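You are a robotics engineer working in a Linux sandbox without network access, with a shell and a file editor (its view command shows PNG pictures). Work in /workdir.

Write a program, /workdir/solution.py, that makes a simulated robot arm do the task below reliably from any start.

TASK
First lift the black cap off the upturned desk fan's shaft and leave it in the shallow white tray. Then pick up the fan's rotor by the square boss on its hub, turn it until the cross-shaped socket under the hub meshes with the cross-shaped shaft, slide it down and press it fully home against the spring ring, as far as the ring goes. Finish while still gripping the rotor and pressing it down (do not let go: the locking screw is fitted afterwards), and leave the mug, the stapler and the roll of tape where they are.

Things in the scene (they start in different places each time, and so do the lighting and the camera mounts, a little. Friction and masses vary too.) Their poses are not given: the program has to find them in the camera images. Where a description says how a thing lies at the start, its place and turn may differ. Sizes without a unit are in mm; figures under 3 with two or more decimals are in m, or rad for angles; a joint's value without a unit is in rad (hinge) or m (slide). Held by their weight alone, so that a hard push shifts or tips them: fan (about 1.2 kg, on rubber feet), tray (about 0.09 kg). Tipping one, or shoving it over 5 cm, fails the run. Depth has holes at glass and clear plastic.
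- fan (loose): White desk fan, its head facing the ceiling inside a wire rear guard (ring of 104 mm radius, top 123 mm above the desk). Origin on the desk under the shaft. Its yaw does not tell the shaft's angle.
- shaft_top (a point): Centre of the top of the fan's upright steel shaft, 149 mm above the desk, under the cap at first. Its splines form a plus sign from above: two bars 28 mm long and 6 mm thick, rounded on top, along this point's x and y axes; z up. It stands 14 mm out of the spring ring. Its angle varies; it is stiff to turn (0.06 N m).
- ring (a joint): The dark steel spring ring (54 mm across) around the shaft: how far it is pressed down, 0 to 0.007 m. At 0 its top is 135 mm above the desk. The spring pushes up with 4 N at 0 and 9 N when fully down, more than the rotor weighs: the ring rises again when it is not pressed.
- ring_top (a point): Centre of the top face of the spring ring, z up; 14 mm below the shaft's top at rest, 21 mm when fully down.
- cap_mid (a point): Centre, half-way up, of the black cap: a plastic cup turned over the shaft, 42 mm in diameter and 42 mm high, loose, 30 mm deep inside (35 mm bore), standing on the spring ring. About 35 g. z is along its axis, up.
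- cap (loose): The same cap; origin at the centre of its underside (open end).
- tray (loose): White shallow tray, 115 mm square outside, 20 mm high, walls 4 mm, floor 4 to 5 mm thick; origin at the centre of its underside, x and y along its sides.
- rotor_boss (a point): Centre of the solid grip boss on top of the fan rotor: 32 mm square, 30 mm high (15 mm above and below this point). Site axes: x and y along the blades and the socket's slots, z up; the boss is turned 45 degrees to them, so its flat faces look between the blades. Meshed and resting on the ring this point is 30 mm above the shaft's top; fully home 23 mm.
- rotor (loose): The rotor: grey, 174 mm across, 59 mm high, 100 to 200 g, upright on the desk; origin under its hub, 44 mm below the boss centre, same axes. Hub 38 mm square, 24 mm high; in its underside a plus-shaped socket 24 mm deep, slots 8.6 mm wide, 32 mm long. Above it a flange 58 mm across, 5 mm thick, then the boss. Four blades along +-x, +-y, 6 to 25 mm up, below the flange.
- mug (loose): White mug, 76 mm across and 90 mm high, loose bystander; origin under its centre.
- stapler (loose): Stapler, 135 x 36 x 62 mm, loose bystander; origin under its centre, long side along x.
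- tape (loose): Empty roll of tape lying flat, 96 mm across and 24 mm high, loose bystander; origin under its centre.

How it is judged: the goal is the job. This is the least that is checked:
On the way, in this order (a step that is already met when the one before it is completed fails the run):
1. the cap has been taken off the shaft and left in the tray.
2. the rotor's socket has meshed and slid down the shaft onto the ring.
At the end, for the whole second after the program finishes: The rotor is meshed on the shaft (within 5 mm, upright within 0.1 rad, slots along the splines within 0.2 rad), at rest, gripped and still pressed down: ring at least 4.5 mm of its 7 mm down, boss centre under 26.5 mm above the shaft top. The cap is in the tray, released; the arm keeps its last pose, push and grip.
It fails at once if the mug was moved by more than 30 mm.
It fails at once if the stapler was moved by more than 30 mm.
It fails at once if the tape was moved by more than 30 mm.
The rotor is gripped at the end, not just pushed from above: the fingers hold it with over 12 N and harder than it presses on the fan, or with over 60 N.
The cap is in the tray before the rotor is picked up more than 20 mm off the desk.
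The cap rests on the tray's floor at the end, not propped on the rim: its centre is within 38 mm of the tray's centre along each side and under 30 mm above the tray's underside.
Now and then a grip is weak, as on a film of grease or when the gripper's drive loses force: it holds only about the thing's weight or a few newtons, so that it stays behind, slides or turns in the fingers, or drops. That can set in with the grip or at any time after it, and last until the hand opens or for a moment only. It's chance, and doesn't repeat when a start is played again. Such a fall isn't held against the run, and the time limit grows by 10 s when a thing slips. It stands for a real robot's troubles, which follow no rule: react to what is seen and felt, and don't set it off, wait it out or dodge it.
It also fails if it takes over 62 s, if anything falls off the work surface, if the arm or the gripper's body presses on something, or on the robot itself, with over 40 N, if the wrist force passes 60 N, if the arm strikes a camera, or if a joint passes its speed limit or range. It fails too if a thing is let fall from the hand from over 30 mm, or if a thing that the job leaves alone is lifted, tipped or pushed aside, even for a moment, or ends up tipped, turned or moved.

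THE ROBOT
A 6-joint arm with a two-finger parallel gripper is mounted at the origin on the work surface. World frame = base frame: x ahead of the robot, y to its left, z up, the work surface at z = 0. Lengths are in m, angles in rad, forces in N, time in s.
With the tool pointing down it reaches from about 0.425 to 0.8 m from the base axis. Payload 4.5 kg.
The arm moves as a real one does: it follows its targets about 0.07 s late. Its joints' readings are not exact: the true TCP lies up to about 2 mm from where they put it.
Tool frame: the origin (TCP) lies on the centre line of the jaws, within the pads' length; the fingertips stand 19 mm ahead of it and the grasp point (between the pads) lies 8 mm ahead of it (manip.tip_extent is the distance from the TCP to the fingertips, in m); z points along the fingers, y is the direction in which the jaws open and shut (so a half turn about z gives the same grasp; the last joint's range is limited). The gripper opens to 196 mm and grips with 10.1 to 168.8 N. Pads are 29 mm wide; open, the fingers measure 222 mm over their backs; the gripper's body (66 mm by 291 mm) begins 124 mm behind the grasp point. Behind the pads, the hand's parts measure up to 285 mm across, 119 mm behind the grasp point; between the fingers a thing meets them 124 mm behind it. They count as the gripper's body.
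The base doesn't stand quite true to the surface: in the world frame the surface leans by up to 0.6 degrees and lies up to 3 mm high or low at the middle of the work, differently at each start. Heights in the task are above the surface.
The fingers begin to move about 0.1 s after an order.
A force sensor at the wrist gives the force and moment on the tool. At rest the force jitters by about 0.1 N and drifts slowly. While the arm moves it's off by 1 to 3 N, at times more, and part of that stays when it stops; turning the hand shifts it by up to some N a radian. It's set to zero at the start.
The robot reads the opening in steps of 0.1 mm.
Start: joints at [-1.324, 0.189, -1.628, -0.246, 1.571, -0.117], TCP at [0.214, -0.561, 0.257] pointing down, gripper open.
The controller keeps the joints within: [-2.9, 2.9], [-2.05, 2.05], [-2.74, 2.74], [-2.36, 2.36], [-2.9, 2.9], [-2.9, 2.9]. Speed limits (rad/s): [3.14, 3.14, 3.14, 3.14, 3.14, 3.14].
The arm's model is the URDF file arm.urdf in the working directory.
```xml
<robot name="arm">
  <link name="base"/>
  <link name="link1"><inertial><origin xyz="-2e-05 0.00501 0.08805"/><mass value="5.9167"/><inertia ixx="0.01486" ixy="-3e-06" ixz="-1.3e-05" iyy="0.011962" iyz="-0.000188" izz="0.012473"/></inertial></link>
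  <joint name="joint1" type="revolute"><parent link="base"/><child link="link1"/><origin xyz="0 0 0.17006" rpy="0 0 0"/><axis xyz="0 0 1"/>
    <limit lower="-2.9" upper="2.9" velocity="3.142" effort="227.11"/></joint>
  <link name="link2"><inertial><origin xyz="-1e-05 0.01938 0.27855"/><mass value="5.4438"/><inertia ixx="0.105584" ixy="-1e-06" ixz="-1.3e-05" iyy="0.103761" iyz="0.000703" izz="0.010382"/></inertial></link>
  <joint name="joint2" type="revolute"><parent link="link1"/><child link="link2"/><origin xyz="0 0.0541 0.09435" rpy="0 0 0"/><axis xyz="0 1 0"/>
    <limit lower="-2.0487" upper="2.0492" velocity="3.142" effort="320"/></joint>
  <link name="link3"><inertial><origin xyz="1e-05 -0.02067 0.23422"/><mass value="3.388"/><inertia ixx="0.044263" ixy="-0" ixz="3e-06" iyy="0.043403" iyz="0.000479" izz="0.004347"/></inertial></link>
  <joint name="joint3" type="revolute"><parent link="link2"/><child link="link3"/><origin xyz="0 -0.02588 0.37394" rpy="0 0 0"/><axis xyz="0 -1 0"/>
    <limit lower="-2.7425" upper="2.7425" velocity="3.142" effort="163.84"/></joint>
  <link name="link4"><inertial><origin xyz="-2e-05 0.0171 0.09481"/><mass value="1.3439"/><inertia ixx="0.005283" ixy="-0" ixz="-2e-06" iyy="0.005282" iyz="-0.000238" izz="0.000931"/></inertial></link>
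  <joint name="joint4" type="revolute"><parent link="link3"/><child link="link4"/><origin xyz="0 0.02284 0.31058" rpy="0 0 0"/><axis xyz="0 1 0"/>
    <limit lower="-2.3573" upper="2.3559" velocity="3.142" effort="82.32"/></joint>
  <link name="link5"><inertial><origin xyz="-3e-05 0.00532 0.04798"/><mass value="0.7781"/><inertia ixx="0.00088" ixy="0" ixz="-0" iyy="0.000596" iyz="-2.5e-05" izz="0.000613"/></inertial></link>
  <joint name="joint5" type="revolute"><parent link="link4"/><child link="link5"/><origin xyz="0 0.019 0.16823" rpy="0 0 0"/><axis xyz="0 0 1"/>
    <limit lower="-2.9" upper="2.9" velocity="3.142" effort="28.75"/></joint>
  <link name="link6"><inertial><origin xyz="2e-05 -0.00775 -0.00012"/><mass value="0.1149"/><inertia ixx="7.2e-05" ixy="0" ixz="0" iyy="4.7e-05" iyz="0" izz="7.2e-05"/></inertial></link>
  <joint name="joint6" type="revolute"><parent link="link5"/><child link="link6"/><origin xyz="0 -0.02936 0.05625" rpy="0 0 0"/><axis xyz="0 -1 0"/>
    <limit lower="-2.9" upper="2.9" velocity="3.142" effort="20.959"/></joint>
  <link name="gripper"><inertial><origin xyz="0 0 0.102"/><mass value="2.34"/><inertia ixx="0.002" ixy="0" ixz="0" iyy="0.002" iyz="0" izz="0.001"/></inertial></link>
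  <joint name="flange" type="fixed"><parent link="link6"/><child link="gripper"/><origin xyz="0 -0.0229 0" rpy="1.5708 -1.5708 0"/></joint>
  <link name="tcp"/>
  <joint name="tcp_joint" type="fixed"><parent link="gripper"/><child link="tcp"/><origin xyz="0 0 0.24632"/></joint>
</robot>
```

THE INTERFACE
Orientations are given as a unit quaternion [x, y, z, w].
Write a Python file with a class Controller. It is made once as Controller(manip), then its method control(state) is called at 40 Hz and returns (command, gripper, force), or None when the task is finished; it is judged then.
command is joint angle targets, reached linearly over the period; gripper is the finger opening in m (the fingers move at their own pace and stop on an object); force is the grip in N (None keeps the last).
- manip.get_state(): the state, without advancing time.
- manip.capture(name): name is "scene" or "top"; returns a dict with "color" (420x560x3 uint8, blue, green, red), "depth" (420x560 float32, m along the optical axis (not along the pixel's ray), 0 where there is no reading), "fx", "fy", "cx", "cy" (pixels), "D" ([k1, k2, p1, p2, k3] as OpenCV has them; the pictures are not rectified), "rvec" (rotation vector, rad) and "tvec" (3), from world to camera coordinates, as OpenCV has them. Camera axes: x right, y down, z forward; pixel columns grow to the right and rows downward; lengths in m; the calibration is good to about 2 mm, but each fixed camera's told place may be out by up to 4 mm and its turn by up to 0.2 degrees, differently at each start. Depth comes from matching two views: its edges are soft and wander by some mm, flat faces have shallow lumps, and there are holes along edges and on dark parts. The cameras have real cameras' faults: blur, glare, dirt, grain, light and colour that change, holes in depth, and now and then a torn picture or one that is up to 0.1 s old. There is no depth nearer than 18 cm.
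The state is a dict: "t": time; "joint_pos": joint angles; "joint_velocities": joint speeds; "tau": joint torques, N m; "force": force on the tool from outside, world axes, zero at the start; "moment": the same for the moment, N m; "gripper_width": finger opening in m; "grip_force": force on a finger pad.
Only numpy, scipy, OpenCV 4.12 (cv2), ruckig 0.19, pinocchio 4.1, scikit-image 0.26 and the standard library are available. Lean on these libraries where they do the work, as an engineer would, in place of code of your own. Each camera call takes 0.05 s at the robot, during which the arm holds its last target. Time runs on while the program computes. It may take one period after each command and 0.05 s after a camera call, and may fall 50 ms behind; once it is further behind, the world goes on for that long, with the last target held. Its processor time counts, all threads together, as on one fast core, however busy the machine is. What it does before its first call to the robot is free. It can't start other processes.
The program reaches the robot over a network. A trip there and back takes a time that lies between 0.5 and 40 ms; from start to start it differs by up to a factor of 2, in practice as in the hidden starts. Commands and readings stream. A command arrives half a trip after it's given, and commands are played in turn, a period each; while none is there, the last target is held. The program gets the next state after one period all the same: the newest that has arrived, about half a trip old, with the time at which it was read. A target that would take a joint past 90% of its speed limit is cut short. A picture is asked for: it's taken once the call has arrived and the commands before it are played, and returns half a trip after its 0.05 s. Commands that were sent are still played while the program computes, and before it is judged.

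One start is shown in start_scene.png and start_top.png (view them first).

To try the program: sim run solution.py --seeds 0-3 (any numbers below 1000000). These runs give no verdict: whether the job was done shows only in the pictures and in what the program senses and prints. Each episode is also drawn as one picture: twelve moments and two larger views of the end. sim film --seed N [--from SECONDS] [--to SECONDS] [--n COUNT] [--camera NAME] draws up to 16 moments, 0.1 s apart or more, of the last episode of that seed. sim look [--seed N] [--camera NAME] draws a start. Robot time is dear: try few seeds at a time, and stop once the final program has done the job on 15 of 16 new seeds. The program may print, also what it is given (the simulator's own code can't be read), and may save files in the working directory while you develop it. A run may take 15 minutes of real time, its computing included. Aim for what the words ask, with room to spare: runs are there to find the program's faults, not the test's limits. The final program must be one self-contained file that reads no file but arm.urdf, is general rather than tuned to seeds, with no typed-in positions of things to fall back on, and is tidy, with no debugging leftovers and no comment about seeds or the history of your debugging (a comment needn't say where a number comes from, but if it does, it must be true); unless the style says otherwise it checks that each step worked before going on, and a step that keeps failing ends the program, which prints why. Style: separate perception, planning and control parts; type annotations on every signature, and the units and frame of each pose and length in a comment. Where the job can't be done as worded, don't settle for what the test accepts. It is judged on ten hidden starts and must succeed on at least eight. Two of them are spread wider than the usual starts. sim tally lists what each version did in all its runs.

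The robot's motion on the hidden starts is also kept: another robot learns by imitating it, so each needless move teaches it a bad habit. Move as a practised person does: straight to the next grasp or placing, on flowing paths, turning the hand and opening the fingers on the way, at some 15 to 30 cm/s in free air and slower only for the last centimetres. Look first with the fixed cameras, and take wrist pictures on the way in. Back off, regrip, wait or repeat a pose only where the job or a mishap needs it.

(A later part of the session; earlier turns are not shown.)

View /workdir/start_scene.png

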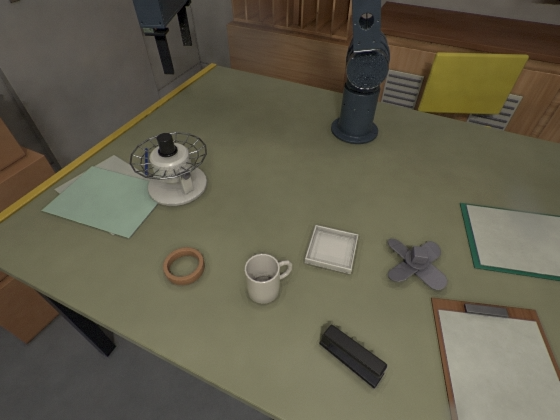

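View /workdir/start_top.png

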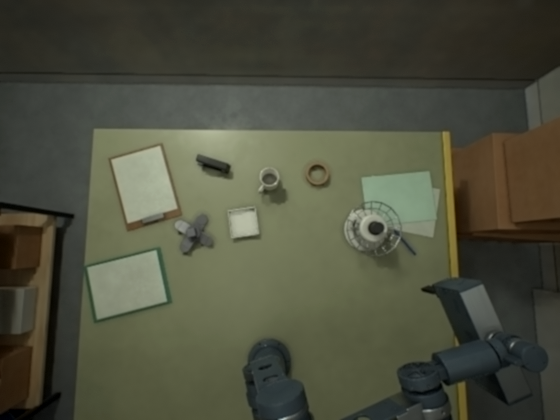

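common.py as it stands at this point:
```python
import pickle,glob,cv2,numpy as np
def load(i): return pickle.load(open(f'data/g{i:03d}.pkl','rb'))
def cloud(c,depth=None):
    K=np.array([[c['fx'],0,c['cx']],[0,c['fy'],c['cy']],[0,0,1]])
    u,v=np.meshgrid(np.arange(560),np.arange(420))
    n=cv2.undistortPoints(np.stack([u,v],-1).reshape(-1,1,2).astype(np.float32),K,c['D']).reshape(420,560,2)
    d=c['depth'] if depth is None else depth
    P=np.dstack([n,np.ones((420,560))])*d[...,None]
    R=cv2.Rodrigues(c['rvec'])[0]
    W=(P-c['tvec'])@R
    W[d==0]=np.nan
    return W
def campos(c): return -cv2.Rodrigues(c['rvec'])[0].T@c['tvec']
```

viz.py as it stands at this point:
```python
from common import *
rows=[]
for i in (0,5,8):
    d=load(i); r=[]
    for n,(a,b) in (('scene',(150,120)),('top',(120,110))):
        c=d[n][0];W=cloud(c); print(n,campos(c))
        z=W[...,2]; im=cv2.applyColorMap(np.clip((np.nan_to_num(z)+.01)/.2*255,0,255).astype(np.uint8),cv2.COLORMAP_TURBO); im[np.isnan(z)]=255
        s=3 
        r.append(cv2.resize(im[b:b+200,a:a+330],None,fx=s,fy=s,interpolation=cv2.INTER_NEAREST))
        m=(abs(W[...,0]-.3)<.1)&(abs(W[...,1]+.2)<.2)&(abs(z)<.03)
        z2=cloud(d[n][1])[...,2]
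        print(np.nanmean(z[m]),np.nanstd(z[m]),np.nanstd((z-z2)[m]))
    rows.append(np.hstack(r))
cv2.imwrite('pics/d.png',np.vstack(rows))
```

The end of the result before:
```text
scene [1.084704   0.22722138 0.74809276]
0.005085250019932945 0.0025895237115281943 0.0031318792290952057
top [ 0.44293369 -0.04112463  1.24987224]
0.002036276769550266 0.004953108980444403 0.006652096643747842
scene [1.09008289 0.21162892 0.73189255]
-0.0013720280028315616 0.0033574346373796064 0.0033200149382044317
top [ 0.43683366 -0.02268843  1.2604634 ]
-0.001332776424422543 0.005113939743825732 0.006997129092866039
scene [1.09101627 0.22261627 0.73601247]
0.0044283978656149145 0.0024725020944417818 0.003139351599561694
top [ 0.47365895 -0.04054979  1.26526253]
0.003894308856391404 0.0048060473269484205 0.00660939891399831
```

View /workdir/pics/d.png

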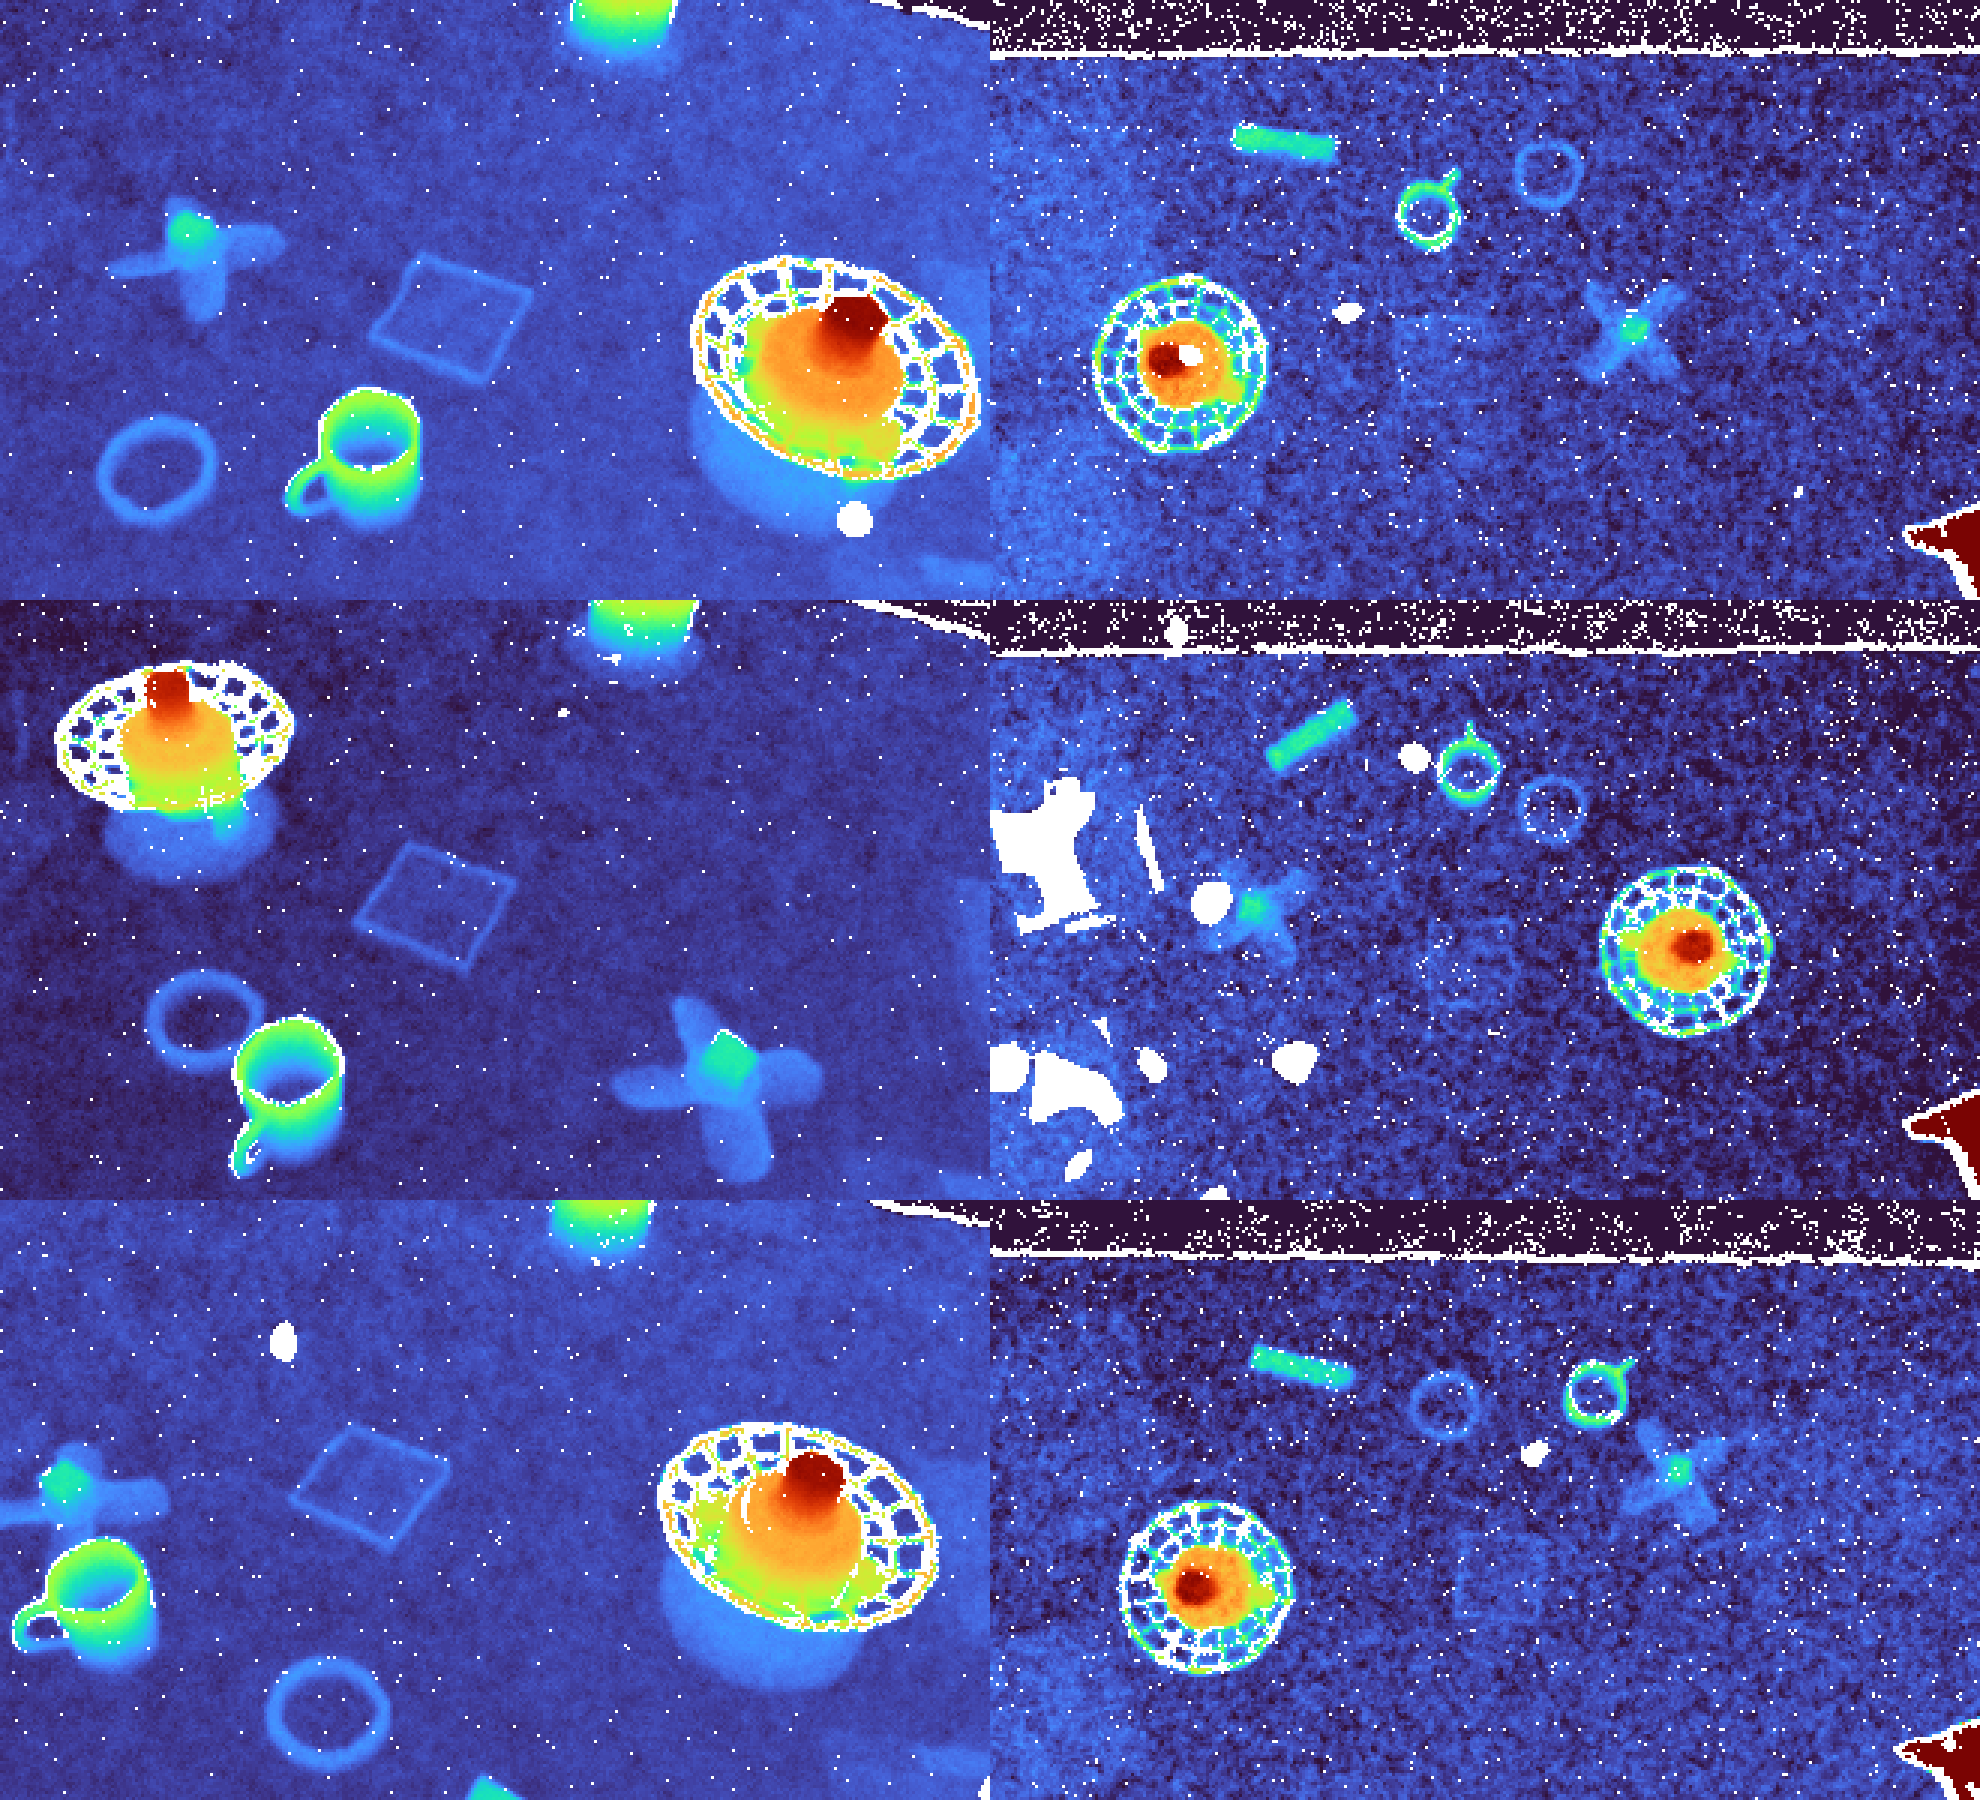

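```bash
cd /workdir; cat > viz.py <<'E'
from common import *
L=[(0,(428,245),(213,203)),(1,(260,162),(417,252)),(4,(378,258),(208,197)),(5,(208,175),(390,282)),(7,(281,172),(420,288)),(10,(281,175),(376,240))]
rows=[[],[],[],[]]
for i,f,r in L:
    d=load(i); im=np.mean([c['color'] for c in d['scene']],0).astype(np.uint8)
    k=L.index((i,f,r))//3
    rows[k].append(cv2.resize(im[f[1]-55:f[1]+55,f[0]-55:f[0]+55],(600,600),interpolation=cv2.INTER_CUBIC))
    rows[2+k].append(cv2.resize(im[r[1]-33:r[1]+37,r[0]-45:r[0]+45],(600,466),interpolation=cv2.INTER_CUBIC))
cv2.imwrite('pics/d.png',np.vstack([np.hstack(r) for r in rows]))
E
python viz.py
```

View /workdir/pics/d.png

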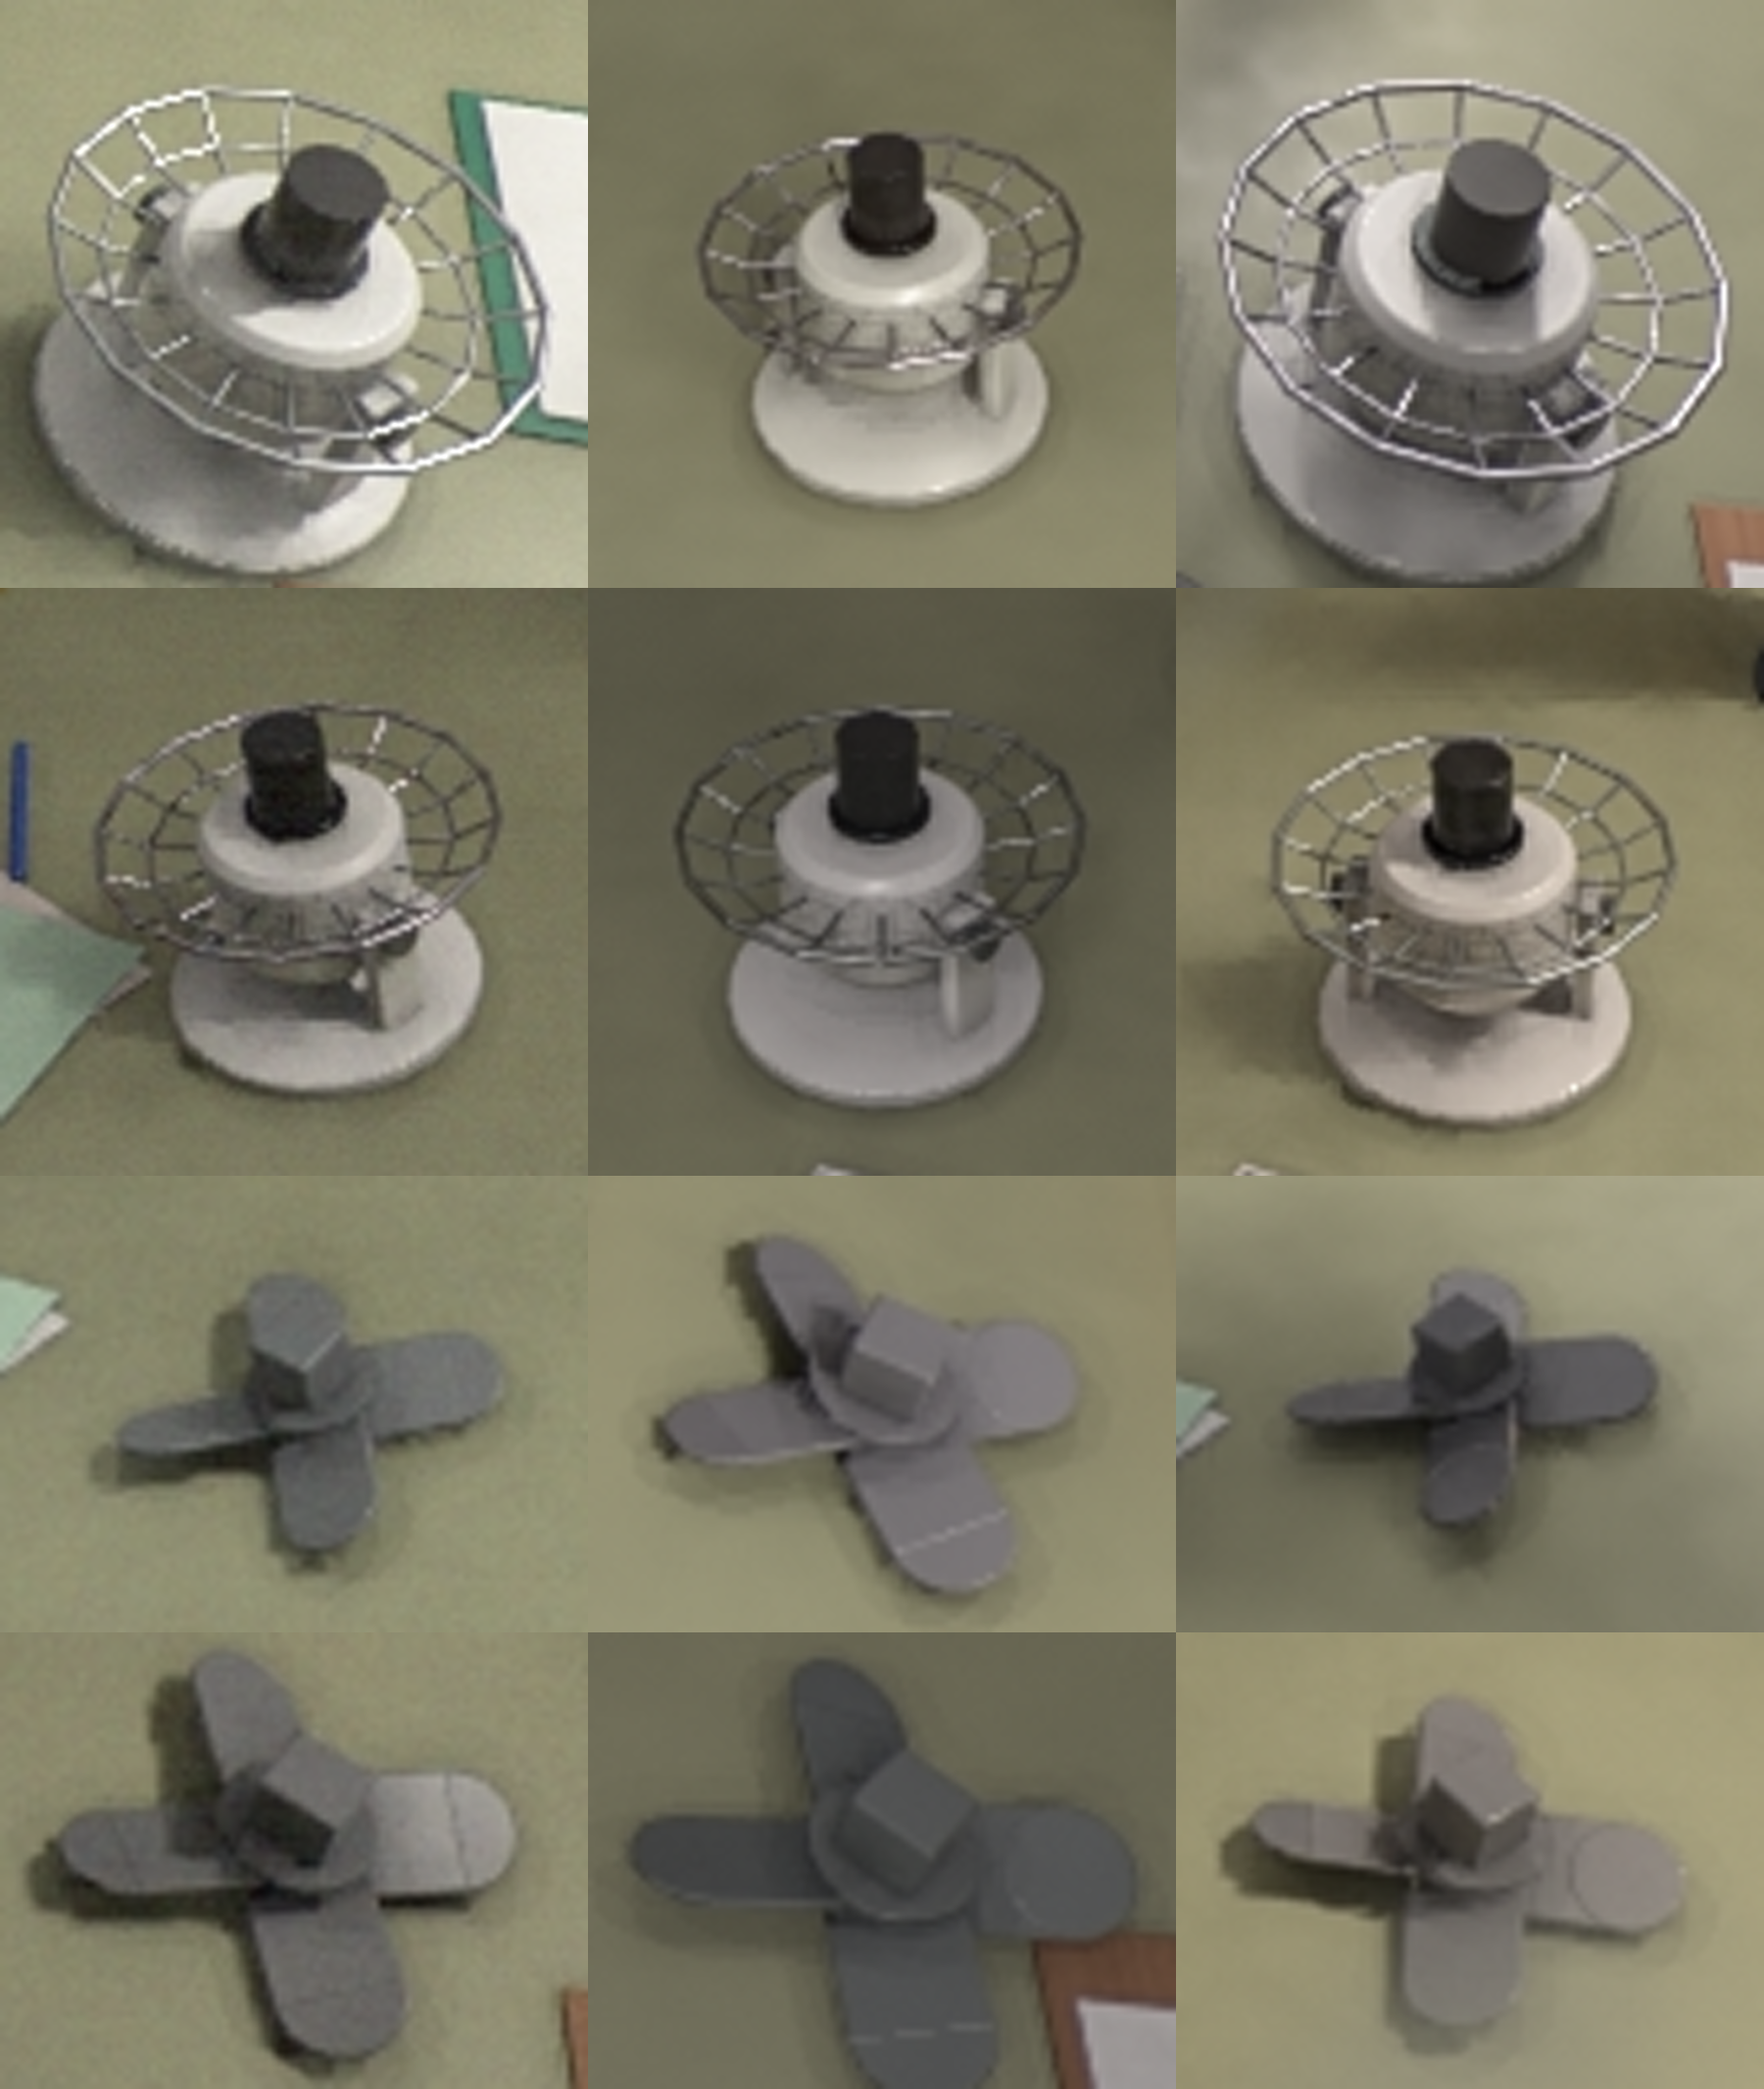

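```bash
cd /workdir; cat > perc.py <<'E'
from __future__ import annotations
import cv2, numpy as np
from dataclasses import dataclass
from typing import Callable
cv2.setNumThreads(1)
Array=np.ndarray
GRID_ORIGIN=np.array([0.15,-0.70]); GRID_CELL=0.004; GRID_SHAPE=(205,350)
def rot_z(a):
    c,s=np.cos(a),np.sin(a); return np.array([[c,-s,0],[s,c,0],[0,0,1.]])
class Camera:
    def __init__(s,f):
        s.K=np.array([[f['fx'],0,f['cx']],[0,f['fy'],f['cy']],[0,0,1]]); s.D=np.asarray(f['D'],float)
        s.rvec=np.asarray(f['rvec'],float); s.tvec=np.asarray(f['tvec'],float)
        R=cv2.Rodrigues(s.rvec)[0]; s.position=-R.T@s.tvec
        h,w=f['depth'].shape
        mx,my=cv2.initInverseRectificationMap(s.K,s.D,None,np.eye(3),(w,h),cv2.CV_32FC1)
        s.rays=(np.dstack([mx,my,np.ones_like(mx)])@R).astype(np.float32)
    def project(s,p): return cv2.projectPoints(np.asarray(p,float).reshape(-1,3),s.rvec,s.tvec,s.K,s.D)[0].reshape(-1,2)
class View:
    def __init__(s,cam,frames):
        s.camera=cam
        s.color=np.mean([f['color'] for f in frames],0,dtype=np.float32)
        d=np.stack([f['depth'] for f in frames]); n=(d>0).sum(0)
        m=d.sum(0)/np.maximum(n,1)
        s.valid=(n>0)&(d.max(0)-m<0.025)
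        s.depth=m.astype(np.float32)
        s.points=cam.position.astype(np.float32)+cam.rays*s.depth[...,None]
def fit_desk(v):
    p=v.points[::3,::3][v.valid[::3,::3]]
    p=p[(p[:,0]>.3)&(p[:,0]<.8)&(abs(p[:,1])<.45)&(abs(p[:,2])<.03)]
    A=np.c_[p[:,:2],np.ones(len(p))]; c=np.array([0,0,np.median(p[:,2])])
    for tol in(.012,.007,.005,.004):
        k=abs(A@c-p[:,2])<tol; c=np.linalg.lstsq(A[k],p[k,2],rcond=None)[0]
    return c
def height_map(views,planes,weights):
    S=np.zeros(np.prod(GRID_SHAPE)); N=S.copy()
    for v,c,w in zip(views,planes,weights):
        p=v.points[v.valid]; h=p[:,2]-p[:,:2]@c[:2]-c[2]
        ij=np.round((p[:,:2]-GRID_ORIGIN)/GRID_CELL).astype(int)
        k=(ij>=0).all(1)&(ij<GRID_SHAPE).all(1)&(h>-.02)&(h<.21)
        idx=np.ravel_multi_index(ij[k].T,GRID_SHAPE)
        top=np.full(S.size,-1.);np.maximum.at(top,idx,h[k]); seen=top>-1
        S+=w*top*seen; N+=w*seen
    return (S/np.maximum(N,1e-9)).reshape(GRID_SHAPE).astype(np.float32),(N>0).reshape(GRID_SHAPE).astype(np.float32)
def match(H,W,shape,radius,yaws,clip):
    n=int(radius/GRID_CELL); x,y=np.mgrid[-n:n+1,-n:n+1]*GRID_CELL
    disc=(np.hypot(x,y)<=radius).astype(np.float32)
    H=np.minimum(H,clip)
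    f=lambda a,k:cv2.filter2D(a,-1,k,borderType=cv2.BORDER_CONSTANT)
    hh=f(H*H*W,disc); sh=f(H*W,disc); sw=f(W,disc)+1e-3
    out=[]
    for a in yaws:
        T=(np.minimum(shape(x*np.cos(a)+y*np.sin(a),y*np.cos(a)-x*np.sin(a)),clip)).astype(np.float32)
        T=cv2.GaussianBlur(T,(0,0),.8)*disc
        st=f(W,T); tt=f(W,T*T); ht=f(H*W,T)
        cov=ht-sh*st/sw; vt=tt-st*st/sw; vh=hh-sh*sh/sw
        out.append((1-(vh+vt-2*cov)/np.maximum(vt,1e-9))*(sw>.4*disc.sum())-(sw<=.4*disc.sum())*9)
    out=np.array(out); return out.max(0),np.asarray(yaws)[out.argmax(0)]
def fan_shape(x,y):
    r=np.hypot(x,y); return np.where(r<.021,.177,.127)
def rotor_shape(x,y):
    h=np.zeros_like(x)
    for u,v in((x,y),(y,-x),(-x,-y),(-y,x)):
        h=np.where((u>0)&(np.hypot(np.maximum(u-.065,0),v)<.021),.017,h)
    h=np.where(np.hypot(x,y)<.029,.029,h)
    return np.where(abs(x)+abs(y)<.016*2**.5,.059,h)
def tray_shape(x,y):
    m=np.maximum(abs(x),abs(y)); return np.where(m<.051,.005,np.where(m<.059,.016,0))
E
cat > t1.py <<'E'
from common import *; from perc import *; import time
ims=[]
for i in range(12):
    d=load(i); t=time.process_time()
    V=[View(Camera(d[n][0]),d[n]) for n in('scene','top')]; t1=time.process_time()
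    P=[fit_desk(v) for v in V]
    H,W=height_map(V,P,(3,1)); t2=time.process_time()
    s=''
    im=cv2.applyColorMap(np.clip((H+.01)/.12*255,0,255).astype(np.uint8),cv2.COLORMAP_TURBO); im[W==0]=255
    for sh,r,yaws,clip in((fan_shape,.042,[0],1),(rotor_shape,.09,np.radians(np.arange(0,90,10)),.08),(tray_shape,.085,np.radians(np.arange(0,90,7.5)),.04)):
        S,A=match(H,W,sh,r,yaws,clip)
        if sh is fan_shape: S[H<.15]=-9
        k=np.unravel_index(S.argmax(),S.shape); b=S[k]; S2=S.copy(); cv2.circle(S2,(int(k[1]),int(k[0])),12,-9,-1)
        s+=f' | {(GRID_ORIGIN+np.array(k)*GRID_CELL).round(3)} {np.degrees(A[k]):.0f} {b:.2f} {S2.max():.2f}'
        cv2.circle(im,(int(k[1]),int(k[0])),2,(0,0,255),-1)
    print(i,s,f'{t1-t:.2f} {t2-t1:.2f} {time.process_time()-t2:.2f}', [(np.degrees(p[:2]).round(2),round(1e3*(p[0]*.55+p[2]),1)) for p in P])
    ims.append(cv2.resize(im,None,fx=1.8,fy=1.8))
cv2.imwrite('pics/d.png',np.vstack([np.hstack(ims[i:i+3]) for i in range(0,12,3)]))
E
OMP_NUM_THREADS=1 python t1.py | sed 's/np.float64//g;s/array//g'
```

View /workdir/pics/d.png

```text
0  | [0.506 0.32 ] 0 0.82 -5.84 | [ 0.546 -0.252] 40 0.84 0.15 | [0.506 0.004] 0 0.42 0.14 0.18 0.08 1.41 [(([-0.24,  0.49]), (5.7)), (([0.03, 0.41]), (3.9))]
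1  | [ 0.39  -0.196] 0 0.47 -0.27 | [0.482 0.3  ] 40 0.91 0.20 | [0.478 0.096] 0 0.57 0.13 0.15 0.07 1.04 [(([0.61, 0.11]), (-2.1)), (([0.59, 0.08]), (-4.3))]
2  | [0.466 0.252] 0 0.83 -0.32 | [ 0.462 -0.22 ] 10 0.85 0.20 | [0.582 0.008] 7 0.46 0.13 0.11 0.05 0.98 [(([0.15, 0.64]), (-4.0)), (([0.29, 0.45]), (3.7))]
3  | [ 0.53 -0.32] 0 0.66 -0.21 | [0.41 0.26] 60 0.88 0.22 | [ 0.458 -0.044] 0 0.43 0.10 0.11 0.06 1.17 [(([-0.48,  0.09]), (-5.0)), (([-0.54,  0.17]), (-2.2))]
4  | [0.586 0.24 ] 0 0.82 -0.27 | [ 0.49  -0.288] 30 0.89 0.22 | [0.622 0.056] 7 0.19 0.13 0.14 0.08 1.35 [(([-0.35,  0.01]), (5.9)), (([-0.29, -0.1 ]), (6.0))]
5  | [ 0.514 -0.3  ] 0 0.66 -5.99 | [0.574 0.256] 30 0.89 0.19 | [ 0.502 -0.032] 0 0.58 0.11 0.11 0.06 1.02 [(([-0.12,  0.42]), (-0.8)), (([0.06, 0.55]), (1.3))]
6  | [0.502 0.272] 0 0.78 -0.20 | [ 0.586 -0.3  ] 60 0.87 0.19 | [ 0.502 -0.108] 0 0.42 0.19 0.16 0.06 1.01 [(([-0.16, -0.19]), (0.7)), (([-0.1 , -0.02]), (0.8))]
7  | [ 0.406 -0.124] 0 0.59 -0.17 | [0.586 0.312] 30 0.86 0.19 | [ 0.602 -0.032] 7 0.46 0.16 0.16 0.07 1.13 [(([0.17, 0.53]), (4.1)), (([0.55, 0.4 ]), (2.6))]
8  | [0.478 0.292] 0 0.82 -9.00 | [ 0.642 -0.312] 30 0.82 0.18 | [ 0.498 -0.076] 82 0.52 0.09 0.17 0.08 1.15 [(([-0.34,  0.11]), (3.8)), (([-0.4 , -0.08]), (2.0))]
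9  | [0.442 0.244] 0 0.81 -0.29 | [ 0.446 -0.212] 50 0.89 0.20 | [0.466 0.008] 0 0.53 0.14 0.13 0.06 1.19 [(([ 0.09, -0.2 ]), (-0.8)), (([ 0.06, -0.21]), (1.3))]
10  | [ 0.426 -0.1  ] 0 0.51 -0.42 | [0.466 0.2  ] 20 0.85 0.21 | [ 0.642 -0.088] 7 0.50 0.17 0.17 0.07 1.30 [(([-0.29, -0.04]), (-3.3)), (([-0.32, -0.23]), (0.4))]
11  | [0.606 0.244] 0 0.78 -0.18 | [ 0.502 -0.348] 60 0.89 0.19 | [ 0.638 -0.02 ] 0 0.39 0.12 0.12 0.06 0.95 [(([-0.26,  0.27]), (-0.9)), (([-0.29,  0.4 ]), (1.6))]
```

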